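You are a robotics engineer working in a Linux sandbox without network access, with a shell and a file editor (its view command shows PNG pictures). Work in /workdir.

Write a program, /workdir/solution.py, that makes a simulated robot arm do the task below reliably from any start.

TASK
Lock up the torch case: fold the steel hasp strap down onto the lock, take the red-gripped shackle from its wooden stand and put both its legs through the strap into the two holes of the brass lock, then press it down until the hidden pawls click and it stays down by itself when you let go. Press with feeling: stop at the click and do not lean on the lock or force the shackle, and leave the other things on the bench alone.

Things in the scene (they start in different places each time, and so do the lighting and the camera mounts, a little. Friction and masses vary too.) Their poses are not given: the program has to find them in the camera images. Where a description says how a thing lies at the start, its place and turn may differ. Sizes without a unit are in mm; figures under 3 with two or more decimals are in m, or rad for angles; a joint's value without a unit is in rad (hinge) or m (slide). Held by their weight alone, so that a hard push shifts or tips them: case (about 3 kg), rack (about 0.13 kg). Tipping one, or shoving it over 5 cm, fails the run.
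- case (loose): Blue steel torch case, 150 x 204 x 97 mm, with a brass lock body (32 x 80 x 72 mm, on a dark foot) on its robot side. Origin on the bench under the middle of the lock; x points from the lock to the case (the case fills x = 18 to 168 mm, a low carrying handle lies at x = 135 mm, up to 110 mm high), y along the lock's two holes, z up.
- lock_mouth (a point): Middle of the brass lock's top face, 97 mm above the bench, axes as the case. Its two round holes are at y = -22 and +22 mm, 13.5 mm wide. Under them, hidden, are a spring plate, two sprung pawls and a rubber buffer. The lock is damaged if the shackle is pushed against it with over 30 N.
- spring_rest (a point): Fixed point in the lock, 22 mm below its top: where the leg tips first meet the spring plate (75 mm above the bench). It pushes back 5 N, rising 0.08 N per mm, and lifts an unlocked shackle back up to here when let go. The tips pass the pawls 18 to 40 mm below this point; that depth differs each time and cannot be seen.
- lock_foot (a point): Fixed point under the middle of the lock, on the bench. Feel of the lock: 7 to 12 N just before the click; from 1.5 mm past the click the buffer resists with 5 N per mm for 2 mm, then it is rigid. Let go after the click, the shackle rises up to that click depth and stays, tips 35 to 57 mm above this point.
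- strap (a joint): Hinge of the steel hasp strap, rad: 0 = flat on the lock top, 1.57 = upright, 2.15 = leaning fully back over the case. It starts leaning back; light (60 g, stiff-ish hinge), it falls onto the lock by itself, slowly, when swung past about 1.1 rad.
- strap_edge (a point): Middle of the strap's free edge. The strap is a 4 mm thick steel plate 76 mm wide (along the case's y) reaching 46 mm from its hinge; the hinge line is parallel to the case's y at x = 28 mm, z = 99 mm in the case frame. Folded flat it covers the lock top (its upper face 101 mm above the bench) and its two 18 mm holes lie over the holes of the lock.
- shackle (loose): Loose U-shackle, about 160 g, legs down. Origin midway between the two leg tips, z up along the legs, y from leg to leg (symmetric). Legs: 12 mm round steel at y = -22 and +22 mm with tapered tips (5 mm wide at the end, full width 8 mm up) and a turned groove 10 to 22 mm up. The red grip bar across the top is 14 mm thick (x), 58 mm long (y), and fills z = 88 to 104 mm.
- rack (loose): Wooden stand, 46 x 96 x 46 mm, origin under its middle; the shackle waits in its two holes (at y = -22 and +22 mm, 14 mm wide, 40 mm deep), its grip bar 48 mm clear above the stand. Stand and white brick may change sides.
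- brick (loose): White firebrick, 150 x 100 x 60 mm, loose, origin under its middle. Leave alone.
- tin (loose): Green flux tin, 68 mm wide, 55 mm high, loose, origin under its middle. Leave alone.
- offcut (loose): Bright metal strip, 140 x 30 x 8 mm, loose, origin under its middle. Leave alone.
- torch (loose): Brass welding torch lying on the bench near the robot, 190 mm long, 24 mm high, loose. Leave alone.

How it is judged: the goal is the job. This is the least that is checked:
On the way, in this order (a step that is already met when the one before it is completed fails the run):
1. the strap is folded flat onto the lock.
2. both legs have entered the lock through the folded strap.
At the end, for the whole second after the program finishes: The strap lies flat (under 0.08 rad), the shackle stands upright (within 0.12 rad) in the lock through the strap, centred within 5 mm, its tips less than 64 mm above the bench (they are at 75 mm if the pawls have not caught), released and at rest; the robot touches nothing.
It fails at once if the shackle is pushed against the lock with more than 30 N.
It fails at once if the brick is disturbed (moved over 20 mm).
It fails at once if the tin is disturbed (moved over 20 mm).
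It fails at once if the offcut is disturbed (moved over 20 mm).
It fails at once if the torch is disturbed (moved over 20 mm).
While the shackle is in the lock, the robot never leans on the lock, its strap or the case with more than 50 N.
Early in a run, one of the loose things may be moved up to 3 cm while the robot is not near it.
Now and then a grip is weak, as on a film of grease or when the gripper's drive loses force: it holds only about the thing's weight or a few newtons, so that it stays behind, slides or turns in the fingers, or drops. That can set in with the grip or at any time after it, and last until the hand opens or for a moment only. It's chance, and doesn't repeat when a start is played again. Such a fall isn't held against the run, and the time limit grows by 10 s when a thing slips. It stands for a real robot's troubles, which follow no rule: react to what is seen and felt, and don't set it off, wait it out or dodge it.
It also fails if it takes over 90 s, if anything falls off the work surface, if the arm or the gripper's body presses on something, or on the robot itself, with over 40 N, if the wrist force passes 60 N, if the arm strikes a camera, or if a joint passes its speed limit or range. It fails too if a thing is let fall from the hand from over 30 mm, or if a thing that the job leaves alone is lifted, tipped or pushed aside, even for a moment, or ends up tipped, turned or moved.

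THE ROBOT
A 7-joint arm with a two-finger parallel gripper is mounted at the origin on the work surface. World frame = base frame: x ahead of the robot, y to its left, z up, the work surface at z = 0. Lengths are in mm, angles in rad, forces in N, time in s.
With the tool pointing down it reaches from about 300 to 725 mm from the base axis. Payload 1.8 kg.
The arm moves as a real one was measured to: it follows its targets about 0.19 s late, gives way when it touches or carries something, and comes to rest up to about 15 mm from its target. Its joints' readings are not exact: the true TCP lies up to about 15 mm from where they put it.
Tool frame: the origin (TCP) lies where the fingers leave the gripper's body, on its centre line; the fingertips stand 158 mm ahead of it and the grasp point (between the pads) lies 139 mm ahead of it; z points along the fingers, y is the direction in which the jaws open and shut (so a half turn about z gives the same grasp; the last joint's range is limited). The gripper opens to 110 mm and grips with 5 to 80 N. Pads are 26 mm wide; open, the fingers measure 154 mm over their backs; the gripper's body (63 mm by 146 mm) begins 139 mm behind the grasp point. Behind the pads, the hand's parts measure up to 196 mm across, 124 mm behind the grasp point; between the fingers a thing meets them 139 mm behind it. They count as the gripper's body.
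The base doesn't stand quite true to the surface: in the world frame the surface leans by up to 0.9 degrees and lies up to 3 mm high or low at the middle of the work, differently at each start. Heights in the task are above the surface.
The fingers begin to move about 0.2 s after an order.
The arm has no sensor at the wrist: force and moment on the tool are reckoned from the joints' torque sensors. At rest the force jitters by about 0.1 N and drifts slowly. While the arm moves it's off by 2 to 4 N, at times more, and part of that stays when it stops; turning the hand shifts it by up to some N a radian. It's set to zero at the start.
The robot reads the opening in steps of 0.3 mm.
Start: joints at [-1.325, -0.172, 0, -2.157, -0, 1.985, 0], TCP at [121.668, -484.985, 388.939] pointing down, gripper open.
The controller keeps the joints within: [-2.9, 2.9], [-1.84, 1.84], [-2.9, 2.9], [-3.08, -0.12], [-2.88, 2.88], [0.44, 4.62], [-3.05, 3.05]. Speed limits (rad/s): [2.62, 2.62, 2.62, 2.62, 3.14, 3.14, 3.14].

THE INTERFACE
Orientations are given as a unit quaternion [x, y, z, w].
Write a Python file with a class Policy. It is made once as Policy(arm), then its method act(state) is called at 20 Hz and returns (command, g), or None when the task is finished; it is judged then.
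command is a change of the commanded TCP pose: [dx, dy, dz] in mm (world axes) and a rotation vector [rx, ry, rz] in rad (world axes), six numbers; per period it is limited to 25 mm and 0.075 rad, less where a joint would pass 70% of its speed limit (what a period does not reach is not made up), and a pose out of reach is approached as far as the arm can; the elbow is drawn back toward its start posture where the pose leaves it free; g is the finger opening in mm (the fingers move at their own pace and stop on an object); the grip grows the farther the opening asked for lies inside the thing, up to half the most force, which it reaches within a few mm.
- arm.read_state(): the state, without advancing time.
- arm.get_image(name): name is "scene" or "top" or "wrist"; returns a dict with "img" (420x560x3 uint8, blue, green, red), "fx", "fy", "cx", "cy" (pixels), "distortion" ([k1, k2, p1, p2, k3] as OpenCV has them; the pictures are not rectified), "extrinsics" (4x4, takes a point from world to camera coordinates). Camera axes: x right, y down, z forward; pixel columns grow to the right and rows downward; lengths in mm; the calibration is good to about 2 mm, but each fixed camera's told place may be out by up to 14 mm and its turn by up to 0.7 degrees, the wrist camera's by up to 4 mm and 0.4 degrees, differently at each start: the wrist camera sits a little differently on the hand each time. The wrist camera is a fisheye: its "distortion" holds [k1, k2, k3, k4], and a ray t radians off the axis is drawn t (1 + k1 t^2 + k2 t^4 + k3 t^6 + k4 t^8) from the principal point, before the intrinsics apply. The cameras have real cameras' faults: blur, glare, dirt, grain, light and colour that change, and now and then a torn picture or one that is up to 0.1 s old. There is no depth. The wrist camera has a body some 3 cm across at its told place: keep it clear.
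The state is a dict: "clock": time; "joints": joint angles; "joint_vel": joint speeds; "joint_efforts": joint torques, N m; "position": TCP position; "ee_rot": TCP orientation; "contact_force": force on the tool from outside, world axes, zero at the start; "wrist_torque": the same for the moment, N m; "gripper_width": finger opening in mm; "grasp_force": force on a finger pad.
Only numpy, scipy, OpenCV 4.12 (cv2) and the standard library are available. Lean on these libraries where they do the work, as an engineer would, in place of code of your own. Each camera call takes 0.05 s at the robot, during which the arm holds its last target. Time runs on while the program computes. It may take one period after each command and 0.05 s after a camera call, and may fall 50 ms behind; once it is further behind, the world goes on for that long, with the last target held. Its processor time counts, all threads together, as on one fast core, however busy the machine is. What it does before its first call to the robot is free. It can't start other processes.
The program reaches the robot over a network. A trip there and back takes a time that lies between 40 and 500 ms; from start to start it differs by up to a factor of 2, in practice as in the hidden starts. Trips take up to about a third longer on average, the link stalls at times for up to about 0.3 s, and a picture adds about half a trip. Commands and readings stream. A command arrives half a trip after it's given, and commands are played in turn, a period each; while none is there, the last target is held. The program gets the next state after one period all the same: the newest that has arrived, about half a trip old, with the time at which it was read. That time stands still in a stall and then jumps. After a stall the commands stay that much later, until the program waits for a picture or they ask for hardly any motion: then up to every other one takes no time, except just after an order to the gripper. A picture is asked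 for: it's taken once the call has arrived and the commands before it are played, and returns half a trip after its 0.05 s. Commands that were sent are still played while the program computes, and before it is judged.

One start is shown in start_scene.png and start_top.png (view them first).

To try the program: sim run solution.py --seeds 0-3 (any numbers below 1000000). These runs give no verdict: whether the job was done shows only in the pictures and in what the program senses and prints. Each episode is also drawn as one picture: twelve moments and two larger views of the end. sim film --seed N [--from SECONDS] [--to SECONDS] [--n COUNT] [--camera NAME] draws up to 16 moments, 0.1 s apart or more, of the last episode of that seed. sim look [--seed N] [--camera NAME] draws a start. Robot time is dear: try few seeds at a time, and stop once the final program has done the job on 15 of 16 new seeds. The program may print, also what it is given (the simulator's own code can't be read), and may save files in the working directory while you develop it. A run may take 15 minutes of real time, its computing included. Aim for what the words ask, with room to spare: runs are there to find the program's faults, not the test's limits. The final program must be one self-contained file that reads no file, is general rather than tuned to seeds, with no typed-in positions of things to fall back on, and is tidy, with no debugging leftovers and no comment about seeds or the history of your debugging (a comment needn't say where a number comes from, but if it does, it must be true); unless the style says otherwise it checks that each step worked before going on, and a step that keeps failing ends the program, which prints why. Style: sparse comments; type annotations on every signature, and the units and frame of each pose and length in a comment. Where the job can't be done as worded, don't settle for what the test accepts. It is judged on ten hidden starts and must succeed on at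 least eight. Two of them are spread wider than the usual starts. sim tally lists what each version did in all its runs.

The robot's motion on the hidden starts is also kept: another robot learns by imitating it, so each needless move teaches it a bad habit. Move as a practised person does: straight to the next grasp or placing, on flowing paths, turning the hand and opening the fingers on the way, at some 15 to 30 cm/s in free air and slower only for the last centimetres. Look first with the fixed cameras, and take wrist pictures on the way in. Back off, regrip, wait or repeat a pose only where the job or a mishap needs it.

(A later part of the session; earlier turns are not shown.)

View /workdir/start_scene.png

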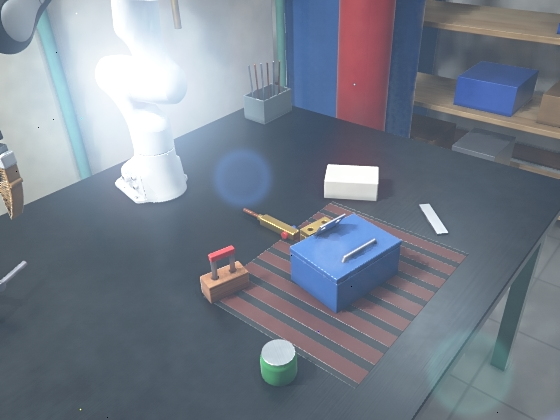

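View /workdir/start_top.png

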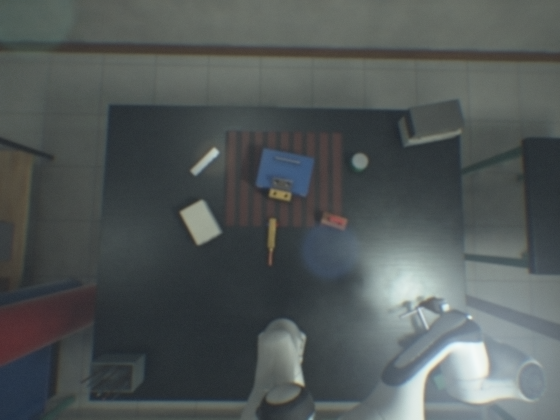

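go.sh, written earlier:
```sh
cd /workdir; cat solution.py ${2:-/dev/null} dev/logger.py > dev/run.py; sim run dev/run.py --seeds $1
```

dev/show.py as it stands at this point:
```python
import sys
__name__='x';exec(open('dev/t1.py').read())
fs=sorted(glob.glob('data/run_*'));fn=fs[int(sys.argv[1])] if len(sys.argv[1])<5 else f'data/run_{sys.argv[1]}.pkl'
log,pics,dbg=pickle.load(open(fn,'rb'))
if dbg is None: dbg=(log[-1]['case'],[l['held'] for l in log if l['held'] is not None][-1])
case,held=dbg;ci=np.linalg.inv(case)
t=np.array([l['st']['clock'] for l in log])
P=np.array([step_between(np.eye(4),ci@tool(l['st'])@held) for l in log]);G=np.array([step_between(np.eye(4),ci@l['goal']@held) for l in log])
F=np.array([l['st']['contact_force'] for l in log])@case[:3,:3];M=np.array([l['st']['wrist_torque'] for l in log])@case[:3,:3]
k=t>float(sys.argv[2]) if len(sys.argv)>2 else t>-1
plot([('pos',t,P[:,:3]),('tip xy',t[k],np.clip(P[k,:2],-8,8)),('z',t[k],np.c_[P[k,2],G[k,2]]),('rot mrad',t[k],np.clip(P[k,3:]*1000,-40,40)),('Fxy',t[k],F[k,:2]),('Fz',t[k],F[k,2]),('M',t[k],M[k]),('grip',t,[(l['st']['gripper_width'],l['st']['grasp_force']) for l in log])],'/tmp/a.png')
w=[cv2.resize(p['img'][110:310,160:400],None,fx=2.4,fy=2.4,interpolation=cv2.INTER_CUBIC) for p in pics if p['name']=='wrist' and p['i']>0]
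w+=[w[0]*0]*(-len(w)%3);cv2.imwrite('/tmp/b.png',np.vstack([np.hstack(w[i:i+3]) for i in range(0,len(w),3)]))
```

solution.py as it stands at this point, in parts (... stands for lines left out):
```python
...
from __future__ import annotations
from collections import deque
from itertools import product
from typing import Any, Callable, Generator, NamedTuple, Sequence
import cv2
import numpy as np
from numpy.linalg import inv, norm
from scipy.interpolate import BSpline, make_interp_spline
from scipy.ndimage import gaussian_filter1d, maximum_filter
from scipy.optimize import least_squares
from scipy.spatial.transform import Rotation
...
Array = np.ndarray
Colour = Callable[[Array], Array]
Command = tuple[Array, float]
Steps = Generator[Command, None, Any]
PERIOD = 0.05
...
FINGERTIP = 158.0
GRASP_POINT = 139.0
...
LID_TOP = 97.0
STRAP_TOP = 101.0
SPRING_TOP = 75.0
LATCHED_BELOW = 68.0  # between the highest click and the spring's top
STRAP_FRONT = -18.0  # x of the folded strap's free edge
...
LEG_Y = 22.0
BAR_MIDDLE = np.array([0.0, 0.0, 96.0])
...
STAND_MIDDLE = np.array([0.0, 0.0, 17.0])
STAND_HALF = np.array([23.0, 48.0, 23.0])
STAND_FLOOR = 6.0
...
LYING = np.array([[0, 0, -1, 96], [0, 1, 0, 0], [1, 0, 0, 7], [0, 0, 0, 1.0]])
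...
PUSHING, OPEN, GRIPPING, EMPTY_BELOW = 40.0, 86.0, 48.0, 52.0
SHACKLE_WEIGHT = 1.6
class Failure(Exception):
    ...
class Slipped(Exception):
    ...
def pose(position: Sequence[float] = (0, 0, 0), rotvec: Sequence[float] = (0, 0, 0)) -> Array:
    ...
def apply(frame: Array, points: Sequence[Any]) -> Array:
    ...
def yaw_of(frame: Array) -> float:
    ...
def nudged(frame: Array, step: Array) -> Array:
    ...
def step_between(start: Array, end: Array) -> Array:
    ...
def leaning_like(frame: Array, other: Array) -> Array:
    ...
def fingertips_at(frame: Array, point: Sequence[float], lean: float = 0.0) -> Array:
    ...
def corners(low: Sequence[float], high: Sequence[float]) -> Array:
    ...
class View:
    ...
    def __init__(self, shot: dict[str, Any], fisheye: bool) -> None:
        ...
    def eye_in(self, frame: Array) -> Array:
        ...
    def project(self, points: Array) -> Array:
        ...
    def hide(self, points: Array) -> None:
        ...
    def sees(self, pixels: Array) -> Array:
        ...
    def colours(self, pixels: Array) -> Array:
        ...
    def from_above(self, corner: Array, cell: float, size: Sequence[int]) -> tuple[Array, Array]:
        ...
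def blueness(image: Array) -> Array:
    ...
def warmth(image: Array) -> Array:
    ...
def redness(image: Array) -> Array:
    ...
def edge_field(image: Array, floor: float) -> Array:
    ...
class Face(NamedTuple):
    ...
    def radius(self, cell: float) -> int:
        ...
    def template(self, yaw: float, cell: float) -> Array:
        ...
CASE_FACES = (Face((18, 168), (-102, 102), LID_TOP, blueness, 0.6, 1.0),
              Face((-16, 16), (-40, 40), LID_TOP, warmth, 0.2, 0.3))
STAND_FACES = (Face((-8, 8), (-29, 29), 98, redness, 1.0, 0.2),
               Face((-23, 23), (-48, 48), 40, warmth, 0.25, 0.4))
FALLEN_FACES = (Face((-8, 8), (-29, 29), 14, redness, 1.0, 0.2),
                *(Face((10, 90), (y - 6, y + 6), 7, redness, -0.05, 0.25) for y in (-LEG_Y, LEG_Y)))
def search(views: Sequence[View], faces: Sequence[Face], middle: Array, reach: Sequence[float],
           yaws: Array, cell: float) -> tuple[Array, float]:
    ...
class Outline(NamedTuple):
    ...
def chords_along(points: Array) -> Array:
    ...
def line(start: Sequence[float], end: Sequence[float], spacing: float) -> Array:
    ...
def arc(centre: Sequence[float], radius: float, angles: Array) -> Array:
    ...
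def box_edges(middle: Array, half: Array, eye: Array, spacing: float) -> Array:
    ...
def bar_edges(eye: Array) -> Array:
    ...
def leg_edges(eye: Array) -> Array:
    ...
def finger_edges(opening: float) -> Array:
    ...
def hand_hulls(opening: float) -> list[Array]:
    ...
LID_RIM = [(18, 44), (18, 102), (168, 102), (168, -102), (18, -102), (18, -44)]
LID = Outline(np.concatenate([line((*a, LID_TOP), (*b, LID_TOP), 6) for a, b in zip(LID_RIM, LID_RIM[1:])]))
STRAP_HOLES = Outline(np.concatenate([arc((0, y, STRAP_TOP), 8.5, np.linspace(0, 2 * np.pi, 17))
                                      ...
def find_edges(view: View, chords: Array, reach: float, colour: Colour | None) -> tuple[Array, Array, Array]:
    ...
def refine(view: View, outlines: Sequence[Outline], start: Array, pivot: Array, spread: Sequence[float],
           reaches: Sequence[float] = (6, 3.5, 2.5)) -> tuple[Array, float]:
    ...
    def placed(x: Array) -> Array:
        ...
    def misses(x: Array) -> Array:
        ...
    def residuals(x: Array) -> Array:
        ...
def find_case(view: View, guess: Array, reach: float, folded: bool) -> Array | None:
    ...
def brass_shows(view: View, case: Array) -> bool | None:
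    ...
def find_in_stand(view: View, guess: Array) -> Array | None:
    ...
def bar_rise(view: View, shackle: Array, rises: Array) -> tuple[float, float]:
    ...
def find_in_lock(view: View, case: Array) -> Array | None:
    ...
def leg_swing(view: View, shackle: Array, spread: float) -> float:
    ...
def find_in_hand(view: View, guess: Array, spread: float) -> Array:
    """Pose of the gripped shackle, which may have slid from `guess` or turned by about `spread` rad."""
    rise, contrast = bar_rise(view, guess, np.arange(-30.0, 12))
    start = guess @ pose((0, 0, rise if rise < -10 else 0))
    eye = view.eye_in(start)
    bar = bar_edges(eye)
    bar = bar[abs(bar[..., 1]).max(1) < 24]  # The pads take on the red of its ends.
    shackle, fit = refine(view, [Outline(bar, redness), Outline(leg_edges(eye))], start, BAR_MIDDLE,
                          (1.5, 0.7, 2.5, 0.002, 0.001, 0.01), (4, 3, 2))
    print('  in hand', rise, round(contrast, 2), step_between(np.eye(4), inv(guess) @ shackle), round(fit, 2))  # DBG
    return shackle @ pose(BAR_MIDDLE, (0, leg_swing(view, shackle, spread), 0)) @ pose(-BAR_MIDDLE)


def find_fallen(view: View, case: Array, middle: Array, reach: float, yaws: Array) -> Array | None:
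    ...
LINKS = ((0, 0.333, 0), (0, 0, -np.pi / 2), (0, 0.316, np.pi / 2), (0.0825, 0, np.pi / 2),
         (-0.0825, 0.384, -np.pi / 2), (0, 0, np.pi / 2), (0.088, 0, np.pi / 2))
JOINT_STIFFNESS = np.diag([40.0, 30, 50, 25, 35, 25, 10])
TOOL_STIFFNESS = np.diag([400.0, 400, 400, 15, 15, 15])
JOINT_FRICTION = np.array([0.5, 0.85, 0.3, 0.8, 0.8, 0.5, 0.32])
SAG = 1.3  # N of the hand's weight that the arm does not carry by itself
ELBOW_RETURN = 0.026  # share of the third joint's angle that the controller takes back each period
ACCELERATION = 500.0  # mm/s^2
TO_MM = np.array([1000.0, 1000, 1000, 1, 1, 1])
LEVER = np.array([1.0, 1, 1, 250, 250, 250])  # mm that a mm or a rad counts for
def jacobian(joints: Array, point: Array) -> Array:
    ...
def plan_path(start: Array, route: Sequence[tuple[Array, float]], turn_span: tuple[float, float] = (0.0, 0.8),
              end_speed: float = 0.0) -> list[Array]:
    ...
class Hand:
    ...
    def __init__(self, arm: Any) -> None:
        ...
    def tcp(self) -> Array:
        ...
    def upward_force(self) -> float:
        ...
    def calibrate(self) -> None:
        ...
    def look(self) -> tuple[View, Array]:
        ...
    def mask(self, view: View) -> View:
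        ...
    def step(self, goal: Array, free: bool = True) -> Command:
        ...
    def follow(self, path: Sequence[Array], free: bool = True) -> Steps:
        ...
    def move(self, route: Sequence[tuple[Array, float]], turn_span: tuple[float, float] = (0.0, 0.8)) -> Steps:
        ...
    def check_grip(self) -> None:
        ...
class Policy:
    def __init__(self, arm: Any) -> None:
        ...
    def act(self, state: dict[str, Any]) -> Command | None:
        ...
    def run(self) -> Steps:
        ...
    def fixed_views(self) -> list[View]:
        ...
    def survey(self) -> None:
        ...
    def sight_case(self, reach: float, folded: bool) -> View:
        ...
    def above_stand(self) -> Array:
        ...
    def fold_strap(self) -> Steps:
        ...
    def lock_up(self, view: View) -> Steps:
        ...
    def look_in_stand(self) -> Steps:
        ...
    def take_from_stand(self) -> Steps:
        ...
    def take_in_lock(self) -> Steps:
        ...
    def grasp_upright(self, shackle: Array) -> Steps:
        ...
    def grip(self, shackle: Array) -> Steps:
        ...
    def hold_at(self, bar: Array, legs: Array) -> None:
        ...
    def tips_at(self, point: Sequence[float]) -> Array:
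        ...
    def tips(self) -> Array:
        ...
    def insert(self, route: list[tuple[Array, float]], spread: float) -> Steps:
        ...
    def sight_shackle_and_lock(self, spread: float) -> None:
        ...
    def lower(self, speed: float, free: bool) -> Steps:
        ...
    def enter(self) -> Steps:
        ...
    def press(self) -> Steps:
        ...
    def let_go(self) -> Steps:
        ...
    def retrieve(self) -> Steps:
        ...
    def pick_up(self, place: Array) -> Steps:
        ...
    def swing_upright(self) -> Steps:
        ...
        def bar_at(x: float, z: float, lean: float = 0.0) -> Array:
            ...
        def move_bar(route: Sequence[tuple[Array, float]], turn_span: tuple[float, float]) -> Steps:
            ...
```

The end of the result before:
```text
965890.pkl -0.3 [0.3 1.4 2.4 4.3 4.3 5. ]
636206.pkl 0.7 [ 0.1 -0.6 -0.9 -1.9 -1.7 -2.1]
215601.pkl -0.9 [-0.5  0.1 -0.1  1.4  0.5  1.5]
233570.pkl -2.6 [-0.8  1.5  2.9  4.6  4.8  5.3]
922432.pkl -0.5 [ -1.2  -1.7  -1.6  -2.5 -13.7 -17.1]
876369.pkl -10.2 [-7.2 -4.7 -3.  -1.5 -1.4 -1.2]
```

```bash
cd /workdir; python3 - <<'E'
s=open('solution.py').read()
s=s.replace("""    start = guess @ pose((0, 0, rise if rise < -10 else 0))
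""","""    slid = rise < -10
    start = guess @ pose((0, 0, rise if slid else 0))
    across, along = (5, 12) if slid else (1.5, 2.5)
""").replace("(1.5, 0.7, 2.5, 0.002, 0.001, 0.01), (4, 3, 2))","(across, 0.7, along, 0.002, 0.001, 0.01), (4, 3, 2))")
open('solution.py','w').write(s)
E
bash dev/go.sh 7-14 | grep -v "fingers\|picture"; python3 dev/ev.py
```

```text
seed 7: ran (37.93 s, 0.56 s of it while the program computed)
  peaks (forces smoothed over 0.04 s; joint_speed as a share of its limit): {'wrist_N': 16.57, 'joint_speed': 0.39}
  printed:
      survey [640.  78.   0.] -0.2 1.18 [ 420. -190.    6.] 0.39 1.01
      case [633.59   66.576   3.812] [-0.001 -0.003 -0.17 ] 1.26 0.95
      brass 0.41 1.0   brass 1.11 1.0 [228.055 238.25  236.893] [ 99. 112. 118.] 0.13498497 0.0
      stand [ 422.156 -197.318   12.868] 0.358 1.2 0.67 0.83
      grasp [  0.263  -0.7   142.82 ] 55.216 40.06491303939583
      in hand -2.0 0.83 [ 1.828 -0.217 -0.901  0.    -0.    -0.002] 0.69
      swing -0.008 44.5 -0.02
      case [633.522  64.024   4.181] [-0.001 -0.005 -0.172] 1.26 0.93
      entered [-1.277  0.104 87.114] 18.3
      pressed [ 1.134  0.188 81.192] 15.5 True 19.1083
      case [633.62   64.177   3.606] [-0.    -0.007 -0.172] 1.37 0.84
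      in lock 77.0 0.84 [ 0.09  -0.876 79.105] 0.58
    The shackle has not latched.
      grasp [ -0.454  -0.192 145.414] 55.216 39.99227862972475
      pressed [ 1.191 -0.252 74.379] 15.2 True 23.425
      case [633.724  64.117   3.266] [ 0.    -0.008 -0.172] 1.37 0.82
      in lock 76.0 0.87 [ 0.101 -0.77  77.758] 0.56
    The shackle has not latched.
      grasp [  0.209   0.774 144.843] 55.216 39.98708575847559
      pressed [-3.956  0.342 23.823] 2.9 False 30.175
      case [633.866  64.278   3.313] [ 0.002 -0.01  -0.172] 1.37 0.84
      in lock 76.0 0.87 [ 0.101 -1.347 77.718] 0.56
    The shackle has not latched.
      grasp [ -1.117  -0.928 145.787] 53.856 40.56723105195488
      pressed [ 2.298 -0.436 74.235] 15.0 True 34.8333
      case [634.043  64.197   3.044] [ 0.002 -0.012 -0.171] 1.38 0.84
      in lock 76.0 0.84 [ 0.141 -0.958 77.431] 0.54
    The shackle has not latched.
    Stopped: the shackle does not stay down in the lock.
    log 1799219136153149929
seed 8: ran (23.07 s, 0.38 s of it while the program computed)
  peaks (forces smoothed over 0.04 s; joint_speed as a share of its limit): {'wrist_N': 10.29, 'joint_speed': 0.38}
  printed:
      survey [478. -54.   0.] 0.2 1.37 [510. 255.   6.] -0.39 0.8
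      case [499.448 -53.612   0.04 ] [-0.001  0.001  0.165] 1.59 0.92
      brass 1.13 1.0 [255. 255. 255.] [119. 119. 119.] 0.0 0.0
      stand [512.88  258.871   9.168] -0.444 1.19 0.71 0.63
      grasp [ -1.696  -0.825 143.557] 55.76 21.766060847239714
      in hand -3.0 0.81 [0.594 0.499 0.141 0.    0.    0.   ] 0.71
      swing -0.006 25.7 -0.012
      case [499.762 -53.656   0.444] [-0.005 -0.001  0.16 ] 1.22 0.84
      entered [-2.009  0.724 86.916] 17.05
      pressed [-1.032  2.418 44.823] 9.8 True 19.7917
      case [499.814 -53.837  -0.433] [-0.006 -0.001  0.163] 1.31 0.87
      in lock 47.0 0.72 [-0.042  1.12  48.899] 0.9
    The case is locked.
    log 1799219136022913414
seed 9: ran (25.55 s, 0.37 s of it while the program computed)
  peaks (forces smoothed over 0.04 s; joint_speed as a share of its limit): {'wrist_N': 12.56, 'joint_speed': 0.2}
  printed:
      survey [520. -48.   0.] 0.2 1.28 [400. 395.   6.] 0.24 0.53
      case [533.504 -55.912  -0.071] [-0.002 -0.002  0.16 ] 1.59 0.95
      brass 0.9 1.0 [154.639 138.02  134.312] [123. 112. 113.] 0.0 0.0
      stand [388.191 405.735   3.756] 0.277 0.61 0.44 0.65
      grasp [ -1.173  -1.189 143.498] 55.216 39.99727999166225
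      in hand 5.0 0.53 [ 0.164  0.11   0.243 -0.    -0.    -0.005] 0.58
      swing -0.01 29.3 -0.028
      case [533.708 -56.209   0.391] [-0.006 -0.003  0.156] 1.25 0.89
      entered [-1.723 -0.325 87.221] 19.1167
      pressed [-2.075  0.689 45.07 ] 8.6 True 22.1
      case [533.825 -56.584  -0.737] [-0.008 -0.002  0.158] 1.41 0.86
      in lock 52.0 0.74 [ 0.04  -0.001 51.114] 0.85
    The case is locked.
    log 1799219136512411155
seed 10: ran (23.87 s, 0.46 s of it while the program computed)
  peaks (forces smoothed over 0.04 s; joint_speed as a share of its limit): {'wrist_N': 8.68, 'joint_speed': 0.24}
  printed:
      survey [610.  48.   0.] -0.2 1.43 [ 360. -310.    6.] -0.08 0.94
      case [626.914  19.783  -0.152] [ 0.001 -0.001 -0.216] 1.58 0.92
      brass 1.09 1.0 [213.844 204.859 208.956] [134. 137. 127.] 0.0 0.0
      stand [ 359.273 -321.9      7.272] -0.065 1.19 0.51 0.65
      grasp [ -0.051  -0.804 142.925] 55.216 39.99280720279785
      in hand -8.0 0.76 [ 1.18  -0.013 -0.065  0.    -0.    -0.001] 0.85
      swing -0.008 34.3 -0.026
      case [627.342  18.713  -1.255] [ 0.003 -0.004 -0.219] 1.24 0.88
      entered [-1.506 -0.125 87.198] 18.7667
      pressed [-1.59   0.117 53.418] 10.7 True 20.7083
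      case [626.917  18.478  -0.937] [ 0.001 -0.005 -0.219] 1.31 0.93
      in lock 49.0 0.63 [-0.124 -0.412 51.471] 0.69
    The case is locked.
    log 1799219136416287580
seed 11: ran (23.54 s, 0.42 s of it while the program computed)
  peaks (forces smoothed over 0.04 s; joint_speed as a share of its limit): {'wrist_N': 8.07, 'joint_speed': 0.3}
  printed:
      survey [ 460. -126.    0.] 0.1 1.32 [300. 365.   6.] -0.39 0.82
      case [ 477.361 -135.385   -2.92 ] [-0.003 -0.001  0.098] 1.58 0.91
      brass 0.56 1.0 [238.785 240.16  237.961] [155. 155. 153.] 0.0 0.020662649
      stand [328.398 370.985  -1.172] -0.299 1.29 0.71 0.9
      grasp [  0.307  -0.504 142.564] 55.216 39.96257497856277
      in hand 1.0 0.81 [-1.113 -0.034 -0.144 -0.     0.    -0.005] 0.74
      swing 0.012 24.3 0.036
      case [ 469.788 -110.084   -3.65 ] [-0.002 -0.003  0.099] 1.21 0.91
      entered [-0.126  0.916 87.789] 18.3833
      pressed [-0.108  2.469 52.233] 8.4 True 20.4333
      case [ 469.683 -109.721   -3.769] [-0.006 -0.005  0.094] 1.27 0.9
      in lock 48.0 0.77 [-0.175  1.28  50.718] 0.85
    The case is locked.
    log 1799219206825550652
seed 12: ran (22.87 s, 0.34 s of it while the program computed)
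  peaks (forces smoothed over 0.04 s; joint_speed as a share of its limit): {'wrist_N': 8.91, 'joint_speed': 0.24}
  printed:
      survey [508.   0.   0.] -0.2 1.29 [ 505. -315.    6.] 0.08 0.92
      case [507.456  -4.929   3.266] [-0.001 -0.006 -0.25 ] 1.47 0.92
      brass 1.07 1.0 [62.064 60.188 59.406] [57. 53. 55.] 0.0 0.0
      stand [ 509.905 -332.463   12.902] 0.002 1.29 0.66 0.65
      grasp [ -0.958   0.818 143.055] 55.216 39.973535682074726
      in hand -4.0 0.95 [ 1.498 -0.462 -0.876 -0.    -0.     0.   ] 0.76
      swing 0.02 12.5 0.038
      case [507.814  -6.02    3.441] [-0.001 -0.008 -0.249] 1.24 0.91
      entered [-0.836  2.384 87.853] 16.65
      pressed [-1.054  3.046 39.29 ] 10.4 True 19.7583
      case [508.22   -5.532   2.577] [-0.    -0.009 -0.248] 1.3 0.88
      in lock 43.0 0.95 [ 0.099  0.627 42.936] 0.9
    The case is locked.
    log 1799219206852428236
seed 13: ran (22.67 s, 0.37 s of it while the program computed)
  peaks (forces smoothed over 0.04 s; joint_speed as a share of its limit): {'wrist_N': 8.43, 'joint_speed': 0.23}
  printed:
      survey [640.  42.   0.] -0.1 1.17 [ 555. -285.    6.] -0.71 1.02
      case [630.694   2.659   1.771] [-0.001 -0.003 -0.152] 1.28 1.0
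      brass 0.55 0.0   brass 1.05 1.0 [142.992 152.309 145.77 ] [77. 83. 81.] 0.06505478 0.0
      stand [ 544.878 -306.029    8.89 ] -0.719 1.14 0.69 0.94
      grasp [ -0.284   0.147 142.898] 55.216 40.059320572181605
      in hand -4.0 0.83 [ 0.284 -0.183 -1.502 -0.     0.    -0.003] 0.77
      swing 0.018 14.1 0.04
      case [631.048  -0.448  -0.153] [-0.001 -0.006 -0.154] 1.17 0.87
      entered [-1.338  0.959 87.202] 17.4083
      pressed [-1.203  2.049 51.523] 10.3 True 19.5083
      case [631.246  -0.222  -0.335] [-0.    -0.01  -0.152] 1.35 0.84
      in lock 52.0 0.63 [-0.044 -0.035 53.424] 0.6
    The case is locked.
    log 1799219216834836342
seed 14: ran (24.82 s, 0.34 s of it while the program computed)
  peaks (forces smoothed over 0.04 s; joint_speed as a share of its limit): {'wrist_N': 10.38, 'joint_speed': 0.29}
  printed:
      survey [622. -78.   0.] 0.2 1.42 [520. 210.   6.] 0.24 0.95
      case [ 651.031 -106.549    2.861] [0.002 0.004 0.212] 1.32 0.87
      brass 0.68 1.0 [254.754 252.406 254.302] [140. 129. 141.] 0.0 0.0
      stand [532.436 192.878  14.449] 0.215 0.95 0.61 0.35
      stand [531.415 192.959  15.525] 0.21 0.94 0.71 0.75
      grasp [ -1.234  -0.686 143.244] 55.216 39.98821845394559
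      in hand -6.0 0.76 [ 0.198 -0.304 -2.606 -0.     0.     0.004] 0.73
      swing -0.014 28.8 -0.034
      case [ 649.974 -107.223    3.846] [0.003 0.004 0.206] 1.1 0.87
      entered [-1.298  1.063 86.886] 18.2917
      pressed [ 0.156  1.888 40.228] 11.2 True 21.5333
      case [ 650.151 -107.245    2.536] [0.002 0.004 0.204] 1.3 0.8
      in lock 40.0 0.71 [-0.136  1.822 44.114] 0.63
    The case is locked.
    log 1799219278440286853
8 run
965890.pkl [ 1.9  0.5  6.8 -0.4  0.   5.6  8.4]
636206.pkl [-2.6  1.   1.7 -3.5  1.6  2.1  6.1]
215601.pkl [-2.   0.9  1.7 -1.9 -0.  -0.2  5.9]
233570.pkl [ 0.6 -0.5  1.9  0.1 -0.1  3.   5.7]
922432.pkl [-1.  -0.9  5.7 -0.9 -0.1  7.2  5.1]
360583.pkl skip IndexError('list index out of range')
891409.pkl skip AssertionError()
577809.pkl skip AssertionError()
876369.pkl skip AssertionError()
913414.pkl [-3.2  0.3  4.  -2.1  0.8  4.1  7.7]
149929.pkl skip AssertionError()
287580.pkl [-3.6 -0.2  3.4 -1.6 -0.2  3.4  0.6]
411155.pkl [-3.7 -0.4 -4.1 -2.9 -0.3 -2.4  5.3]
550652.pkl [ 2.   1.1  1.6 -0.3  1.   1.5 -0.9]
428236.pkl [-0.5  2.9  1.6 -0.9  2.4  0.7  3.5]
836342.pkl [ 0.   1.2  4.8 -1.5  1.   3.5  4.3]
286853.pkl skip StopIteration()
grasp-only xyz | hover xyz | final z
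mean [-1.1   0.53  2.65 -1.43  0.56  2.59  4.71] 
sd [1.99 1.   2.75 1.05 0.83 2.56 2.66]
```

```bash
cd /workdir; python3 - <<'E'
__name__='x';exec(open('dev/t1.py').read())
log,pics,_=pickle.load(open('data/run_1799219136153149929.pkl','rb'))
for l in log[::2]:
  t=l['st']['clock']
  if 17.5<t<19.7 or 21.9<t<24 or 33.3<t<35.4:
    T=inv(l['case'])@tool(l['st'])@l['held'];R=l['case'][:3,:3];print(round(t,2),(step_between(np.eye(4),T)*[1,1,1,1e3,1e3,1e3]).round(1),(l['st']['contact_force']@R).round(1),(l['st']['wrist_torque']@R).round(2),l['st']['gripper_width'])
w=[cv2.resize(p['img'][170:270,215:335],None,fx=5,fy=5,interpolation=cv2.INTER_CUBIC) for p in pics if p['name']=='wrist'][2:8]
cv2.imwrite('/tmp/b.png',np.vstack([np.hstack(w[:3]),np.hstack(w[3:])]))
E
```

View /tmp/b.png

```text
17.56 [ -0.4  -0.8 103.5  -1.7  -2.9  -1.1] [-1.7  0.4 -0.8] [0.12 0.13 0.09] 55.216
17.66 [ -0.6  -0.8 101.4  -1.4  -2.7  -1.2] [-1.7  0.5 -0.5] [0.15 0.13 0.1 ] 55.216
17.76 [-0.7 -0.8 99.2 -1.2 -2.4 -1.2] [-1.8  0.4 -0.8] [0.11 0.15 0.09] 55.216
17.84 [-0.8 -0.7 97.3 -0.8 -2.  -1.2] [-2.   1.1 -0.6] [0.27 0.26 0.12] 55.216
17.96 [-1.3  0.  94.8  0.3 -0.9 -1.1] [-2.5  0.9 -0.5] [0.22 0.27 0.13] 55.216
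18.06 [-1.3  0.  92.6 -0.  -0.9 -1. ] [-2.7  0.8  0. ] [0.25 0.26 0.14] 55.216
18.16 [-1.3  0.1 90.3  0.1 -0.8 -1. ] [-2.9  0.7 -0.1] [0.24 0.3  0.15] 55.216
18.26 [-1.3  0.1 88.   0.2 -0.7 -1. ] [-2.7  0.6  0.1] [0.23 0.26 0.14] 55.216
18.36 [-1.3  0.1 85.8  0.3 -0.7 -1.1] [-2.8  0.4  0.4] [0.24 0.27 0.13] 55.216
18.45 [-1.3  0.2 83.8  0.4 -0.7 -1. ] [-2.7  0.1  0.2] [0.2  0.26 0.11] 55.216
18.56 [-1.   0.1 81.8  0.3 -1.4 -1.1] [-3.2  0.1  3.7] [0.16 0.44 0.14] 55.216
18.65 [ 0.3  0.2 82.   1.1 -4.1 -1.2] [-3.6  0.1  2.8] [0.18 0.5  0.16] 55.216
18.76 [ 0.6  0.2 81.8  1.8 -5.  -1.4] [-4.1 -0.3  5.8] [0.1  0.7  0.16] 55.216
18.86 [ 0.8  0.2 81.6  2.  -5.4 -1.5] [-4.4 -0.4  8.6] [0.06 0.86 0.16] 55.216
18.96 [ 0.9  0.2 81.4  2.2 -5.7 -1.4] [-4.9 -0.6 11.3] [-0.02  1.04  0.17] 55.216
19.06 [ 1.   0.2 81.2  2.3 -6.  -1.4] [-5.3 -0.9 13.8] [-0.07  1.2   0.17] 55.216
19.16 [ 1.3  0.2 81.2  2.5 -6.6 -1.4] [-5.3 -1.1 15.3] [-0.13  1.32  0.15] 55.216
19.26 [ 1.5  0.2 81.1  2.7 -7.1 -1.5] [-5.6 -1.1 16. ] [-0.14  1.42  0.16] 55.216
19.36 [ 1.7  0.2 81.1  2.7 -7.5 -1.5] [-5.6 -0.9 16.9] [-0.15  1.48  0.17] 55.216
19.46 [ 1.9  0.3 81.8  3.1 -8.6 -1.6] [-3.7 -0.4  5.9] [0.   0.68 0.15] 55.216
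19.56 [ 2.1  0.4 82.1  3.  -9.2 -1.5] [-2.5  0.5 -0.2] [0.12 0.28 0.12] 62.288
19.66 [ 2.1  0.3 82.1  2.6 -9.2 -1.4] [-3.5  0.  -0.5] [0.01 0.45 0.15] 82.688
21.93 [ 2.2 -0.8 77.9 -2.5 -6.2  3.1] [-0.9  1.4  0.5] [0.26 0.07 0.11] 85.952
22.02 [ 2.  -1.  76.5 -2.4 -6.4  2.8] [-1.   1.4  0.7] [0.23 0.07 0.1 ] 85.952
22.12 [ 2.5 -0.9 76.5 -1.9 -7.7  2.7] [-1.1  1.2  0.4] [0.21 0.12 0.12] 85.952
22.21 [ 3.  -0.7 76.6 -1.5 -8.7  2.6] [-1.4  1.3  0.4] [0.22 0.17 0.14] 82.96000000000001
22.32 [ 0.  -0.3 75.  -1.1 -0.   4.3] [-1.8  1.2 -0.4] [0.24 0.24 0.12] 55.216
22.43 [ 0.1 -0.3 75.  -1.2 -0.3  4. ] [-1.5  0.9  0. ] [0.16 0.22 0.13] 55.216
22.52 [ 0.1 -0.3 75.  -1.3 -0.7  3.6] [-1.7  1.  -0.1] [0.18 0.23 0.13] 55.216
22.62 [ 0.1 -0.3 75.  -1.4 -1.1  3.2] [-1.8  1.1 -0.2] [0.19 0.24 0.13] 55.216
22.73 [ 0.3 -0.3 75.  -1.3 -1.4  3.1] [-1.8  1.1  1.5] [0.17 0.32 0.14] 55.216
22.82 [ 0.3 -0.3 74.8 -1.1 -1.6  2.8] [-2.2  1.   4.3] [0.12 0.46 0.15] 55.216
22.93 [ 0.4 -0.3 74.7 -0.9 -1.9  2.6] [-2.5  1.   7.2] [0.07 0.62 0.16] 55.216
23.02 [ 0.6 -0.3 74.6 -0.8 -2.3  2.5] [-3.1  0.7 10.1] [0.02 0.79 0.17] 55.216
23.12 [ 0.7 -0.3 74.5 -0.6 -2.7  2.4] [-3.5  0.6 11.9] [-0.02  0.92  0.18] 55.216
23.23 [ 0.9 -0.3 74.4 -0.5 -3.2  2.3] [-3.7  0.6 13.1] [-0.05  1.05  0.19] 55.216
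23.32 [ 1.  -0.3 74.4 -0.4 -3.5  2.3] [-4.   0.3 13.6] [-0.09  1.13  0.19] 55.216
23.43 [ 1.2 -0.3 74.4 -0.3 -3.9  2.2] [-4.5  0.3 14.4] [-0.13  1.24  0.2 ] 55.216
23.52 [ 1.3 -0.2 74.4 -0.2 -4.2  2.2] [-4.6  0.2 14.8] [-0.17  1.34  0.21] 55.216
23.62 [ 1.5 -0.2 74.3 -0.1 -4.6  2.1] [-4.7  0.3 15.6] [-0.19  1.41  0.21] 55.216
23.73 [ 1.6 -0.2 74.4  0.  -5.1  2.1] [-4.4  0.3 13.9] [-0.12  1.35  0.2 ] 55.216
23.82 [ 1.8 -0.1 75.   0.4 -5.9  2.1] [-3.7  0.9  1.5] [-0.03  1.05  0.18] 55.216
23.93 [ 1.8  0.1 75.   0.6 -5.8  2.1] [-2.3  0.9 -0.8] [0.12 0.37 0.13] 76.432
33.38 [ 0.5 -1.6 76.8 -3.3  0.6  2. ] [-0.7  1.2  1.7] [ 0.27 -0.01  0.08] 85.952
33.48 [ 0.4 -1.6 75.7 -3.1 -0.   2. ] [-0.8  1.3  2.1] [0.28 0.01 0.09] 85.952
33.58 [ 0.9 -1.4 75.8 -2.8 -1.3  2.1] [-0.7  1.1  1.8] [0.23 0.03 0.09] 85.952
33.68 [ 1.3 -1.3 75.9 -2.5 -2.2  2. ] [-1.2  1.   1.8] [0.23 0.07 0.09] 79.152
33.78 [ 0.  -1.1 75.  -2.1 -0.   1.6] [-1.5  1.2  1.6] [0.34 0.22 0.08] 53.856
33.88 [ 0.1 -1.1 75.  -1.9 -0.1  1.1] [-1.2  0.5  1.6] [0.15 0.11 0.08] 53.312
33.98 [ 0.1 -1.1 75.  -1.9 -0.2  0.8] [-1.2  0.7  1.5] [0.14 0.11 0.09] 53.312
34.08 [ 0.1 -1.1 75.  -1.9 -0.2  0.6] [-1.2  0.5  1.6] [0.13 0.13 0.09] 53.312
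34.18 [ 0.2 -1.  75.  -1.9 -0.5  0.6] [-1.5  0.5  2.7] [0.1  0.17 0.09] 53.312
34.28 [ 0.3 -1.  74.8 -1.7 -1.   0.5] [-1.7  0.1  5.4] [-0.01  0.27  0.1 ] 53.312
34.38 [ 0.6 -0.9 74.6 -1.5 -1.8  0.6] [-2.  -0.4  8.1] [-0.14  0.4   0.1 ] 53.312
34.47 [ 0.9 -0.8 74.5 -1.3 -2.5  0.6] [-2.3 -0.3 10.1] [-0.22  0.48  0.12] 53.312
34.58 [ 1.3 -0.7 74.4 -0.9 -3.7  0.6] [-2.5 -0.9 12.1] [-0.36  0.58  0.12] 53.312
34.67 [ 1.7 -0.6 74.3 -0.6 -4.8  0.6] [-2.9 -1.2 13.1] [-0.45  0.67  0.13] 53.312
34.78 [ 2.1 -0.5 74.3 -0.3 -5.8  0.6] [-3.3 -1.1 13.8] [-0.5   0.75  0.14] 53.312
34.87 [ 2.4 -0.4 74.2 -0.2 -6.4  0.6] [-3.6 -1.5 14.4] [-0.54  0.83  0.15] 53.312
34.98 [ 2.7 -0.3 74.2  0.1 -7.3  0.5] [-3.6 -1.5 15.1] [-0.59  0.88  0.15] 53.312
35.08 [ 3.1 -0.3 74.1  0.3 -8.2  0.5] [-3.7 -1.8 15.6] [-0.65  0.94  0.13] 53.312
35.17 [ 3.5 -0.2 74.8  0.7 -9.5  0.5] [-3.5 -1.   5.3] [-0.18  0.84  0.11] 53.312
35.28 [ 3.6 -0.1 75.   0.8 -9.8  0.5] [-1.7  0.   0.8] [0.07 0.18 0.08] 60.384
35.38 [ 3.6 -0.1 75.   0.8 -9.8  0.5] [-2.3 -0.3  0.8] [0.01 0.31 0.09] 82.14399999999999
```

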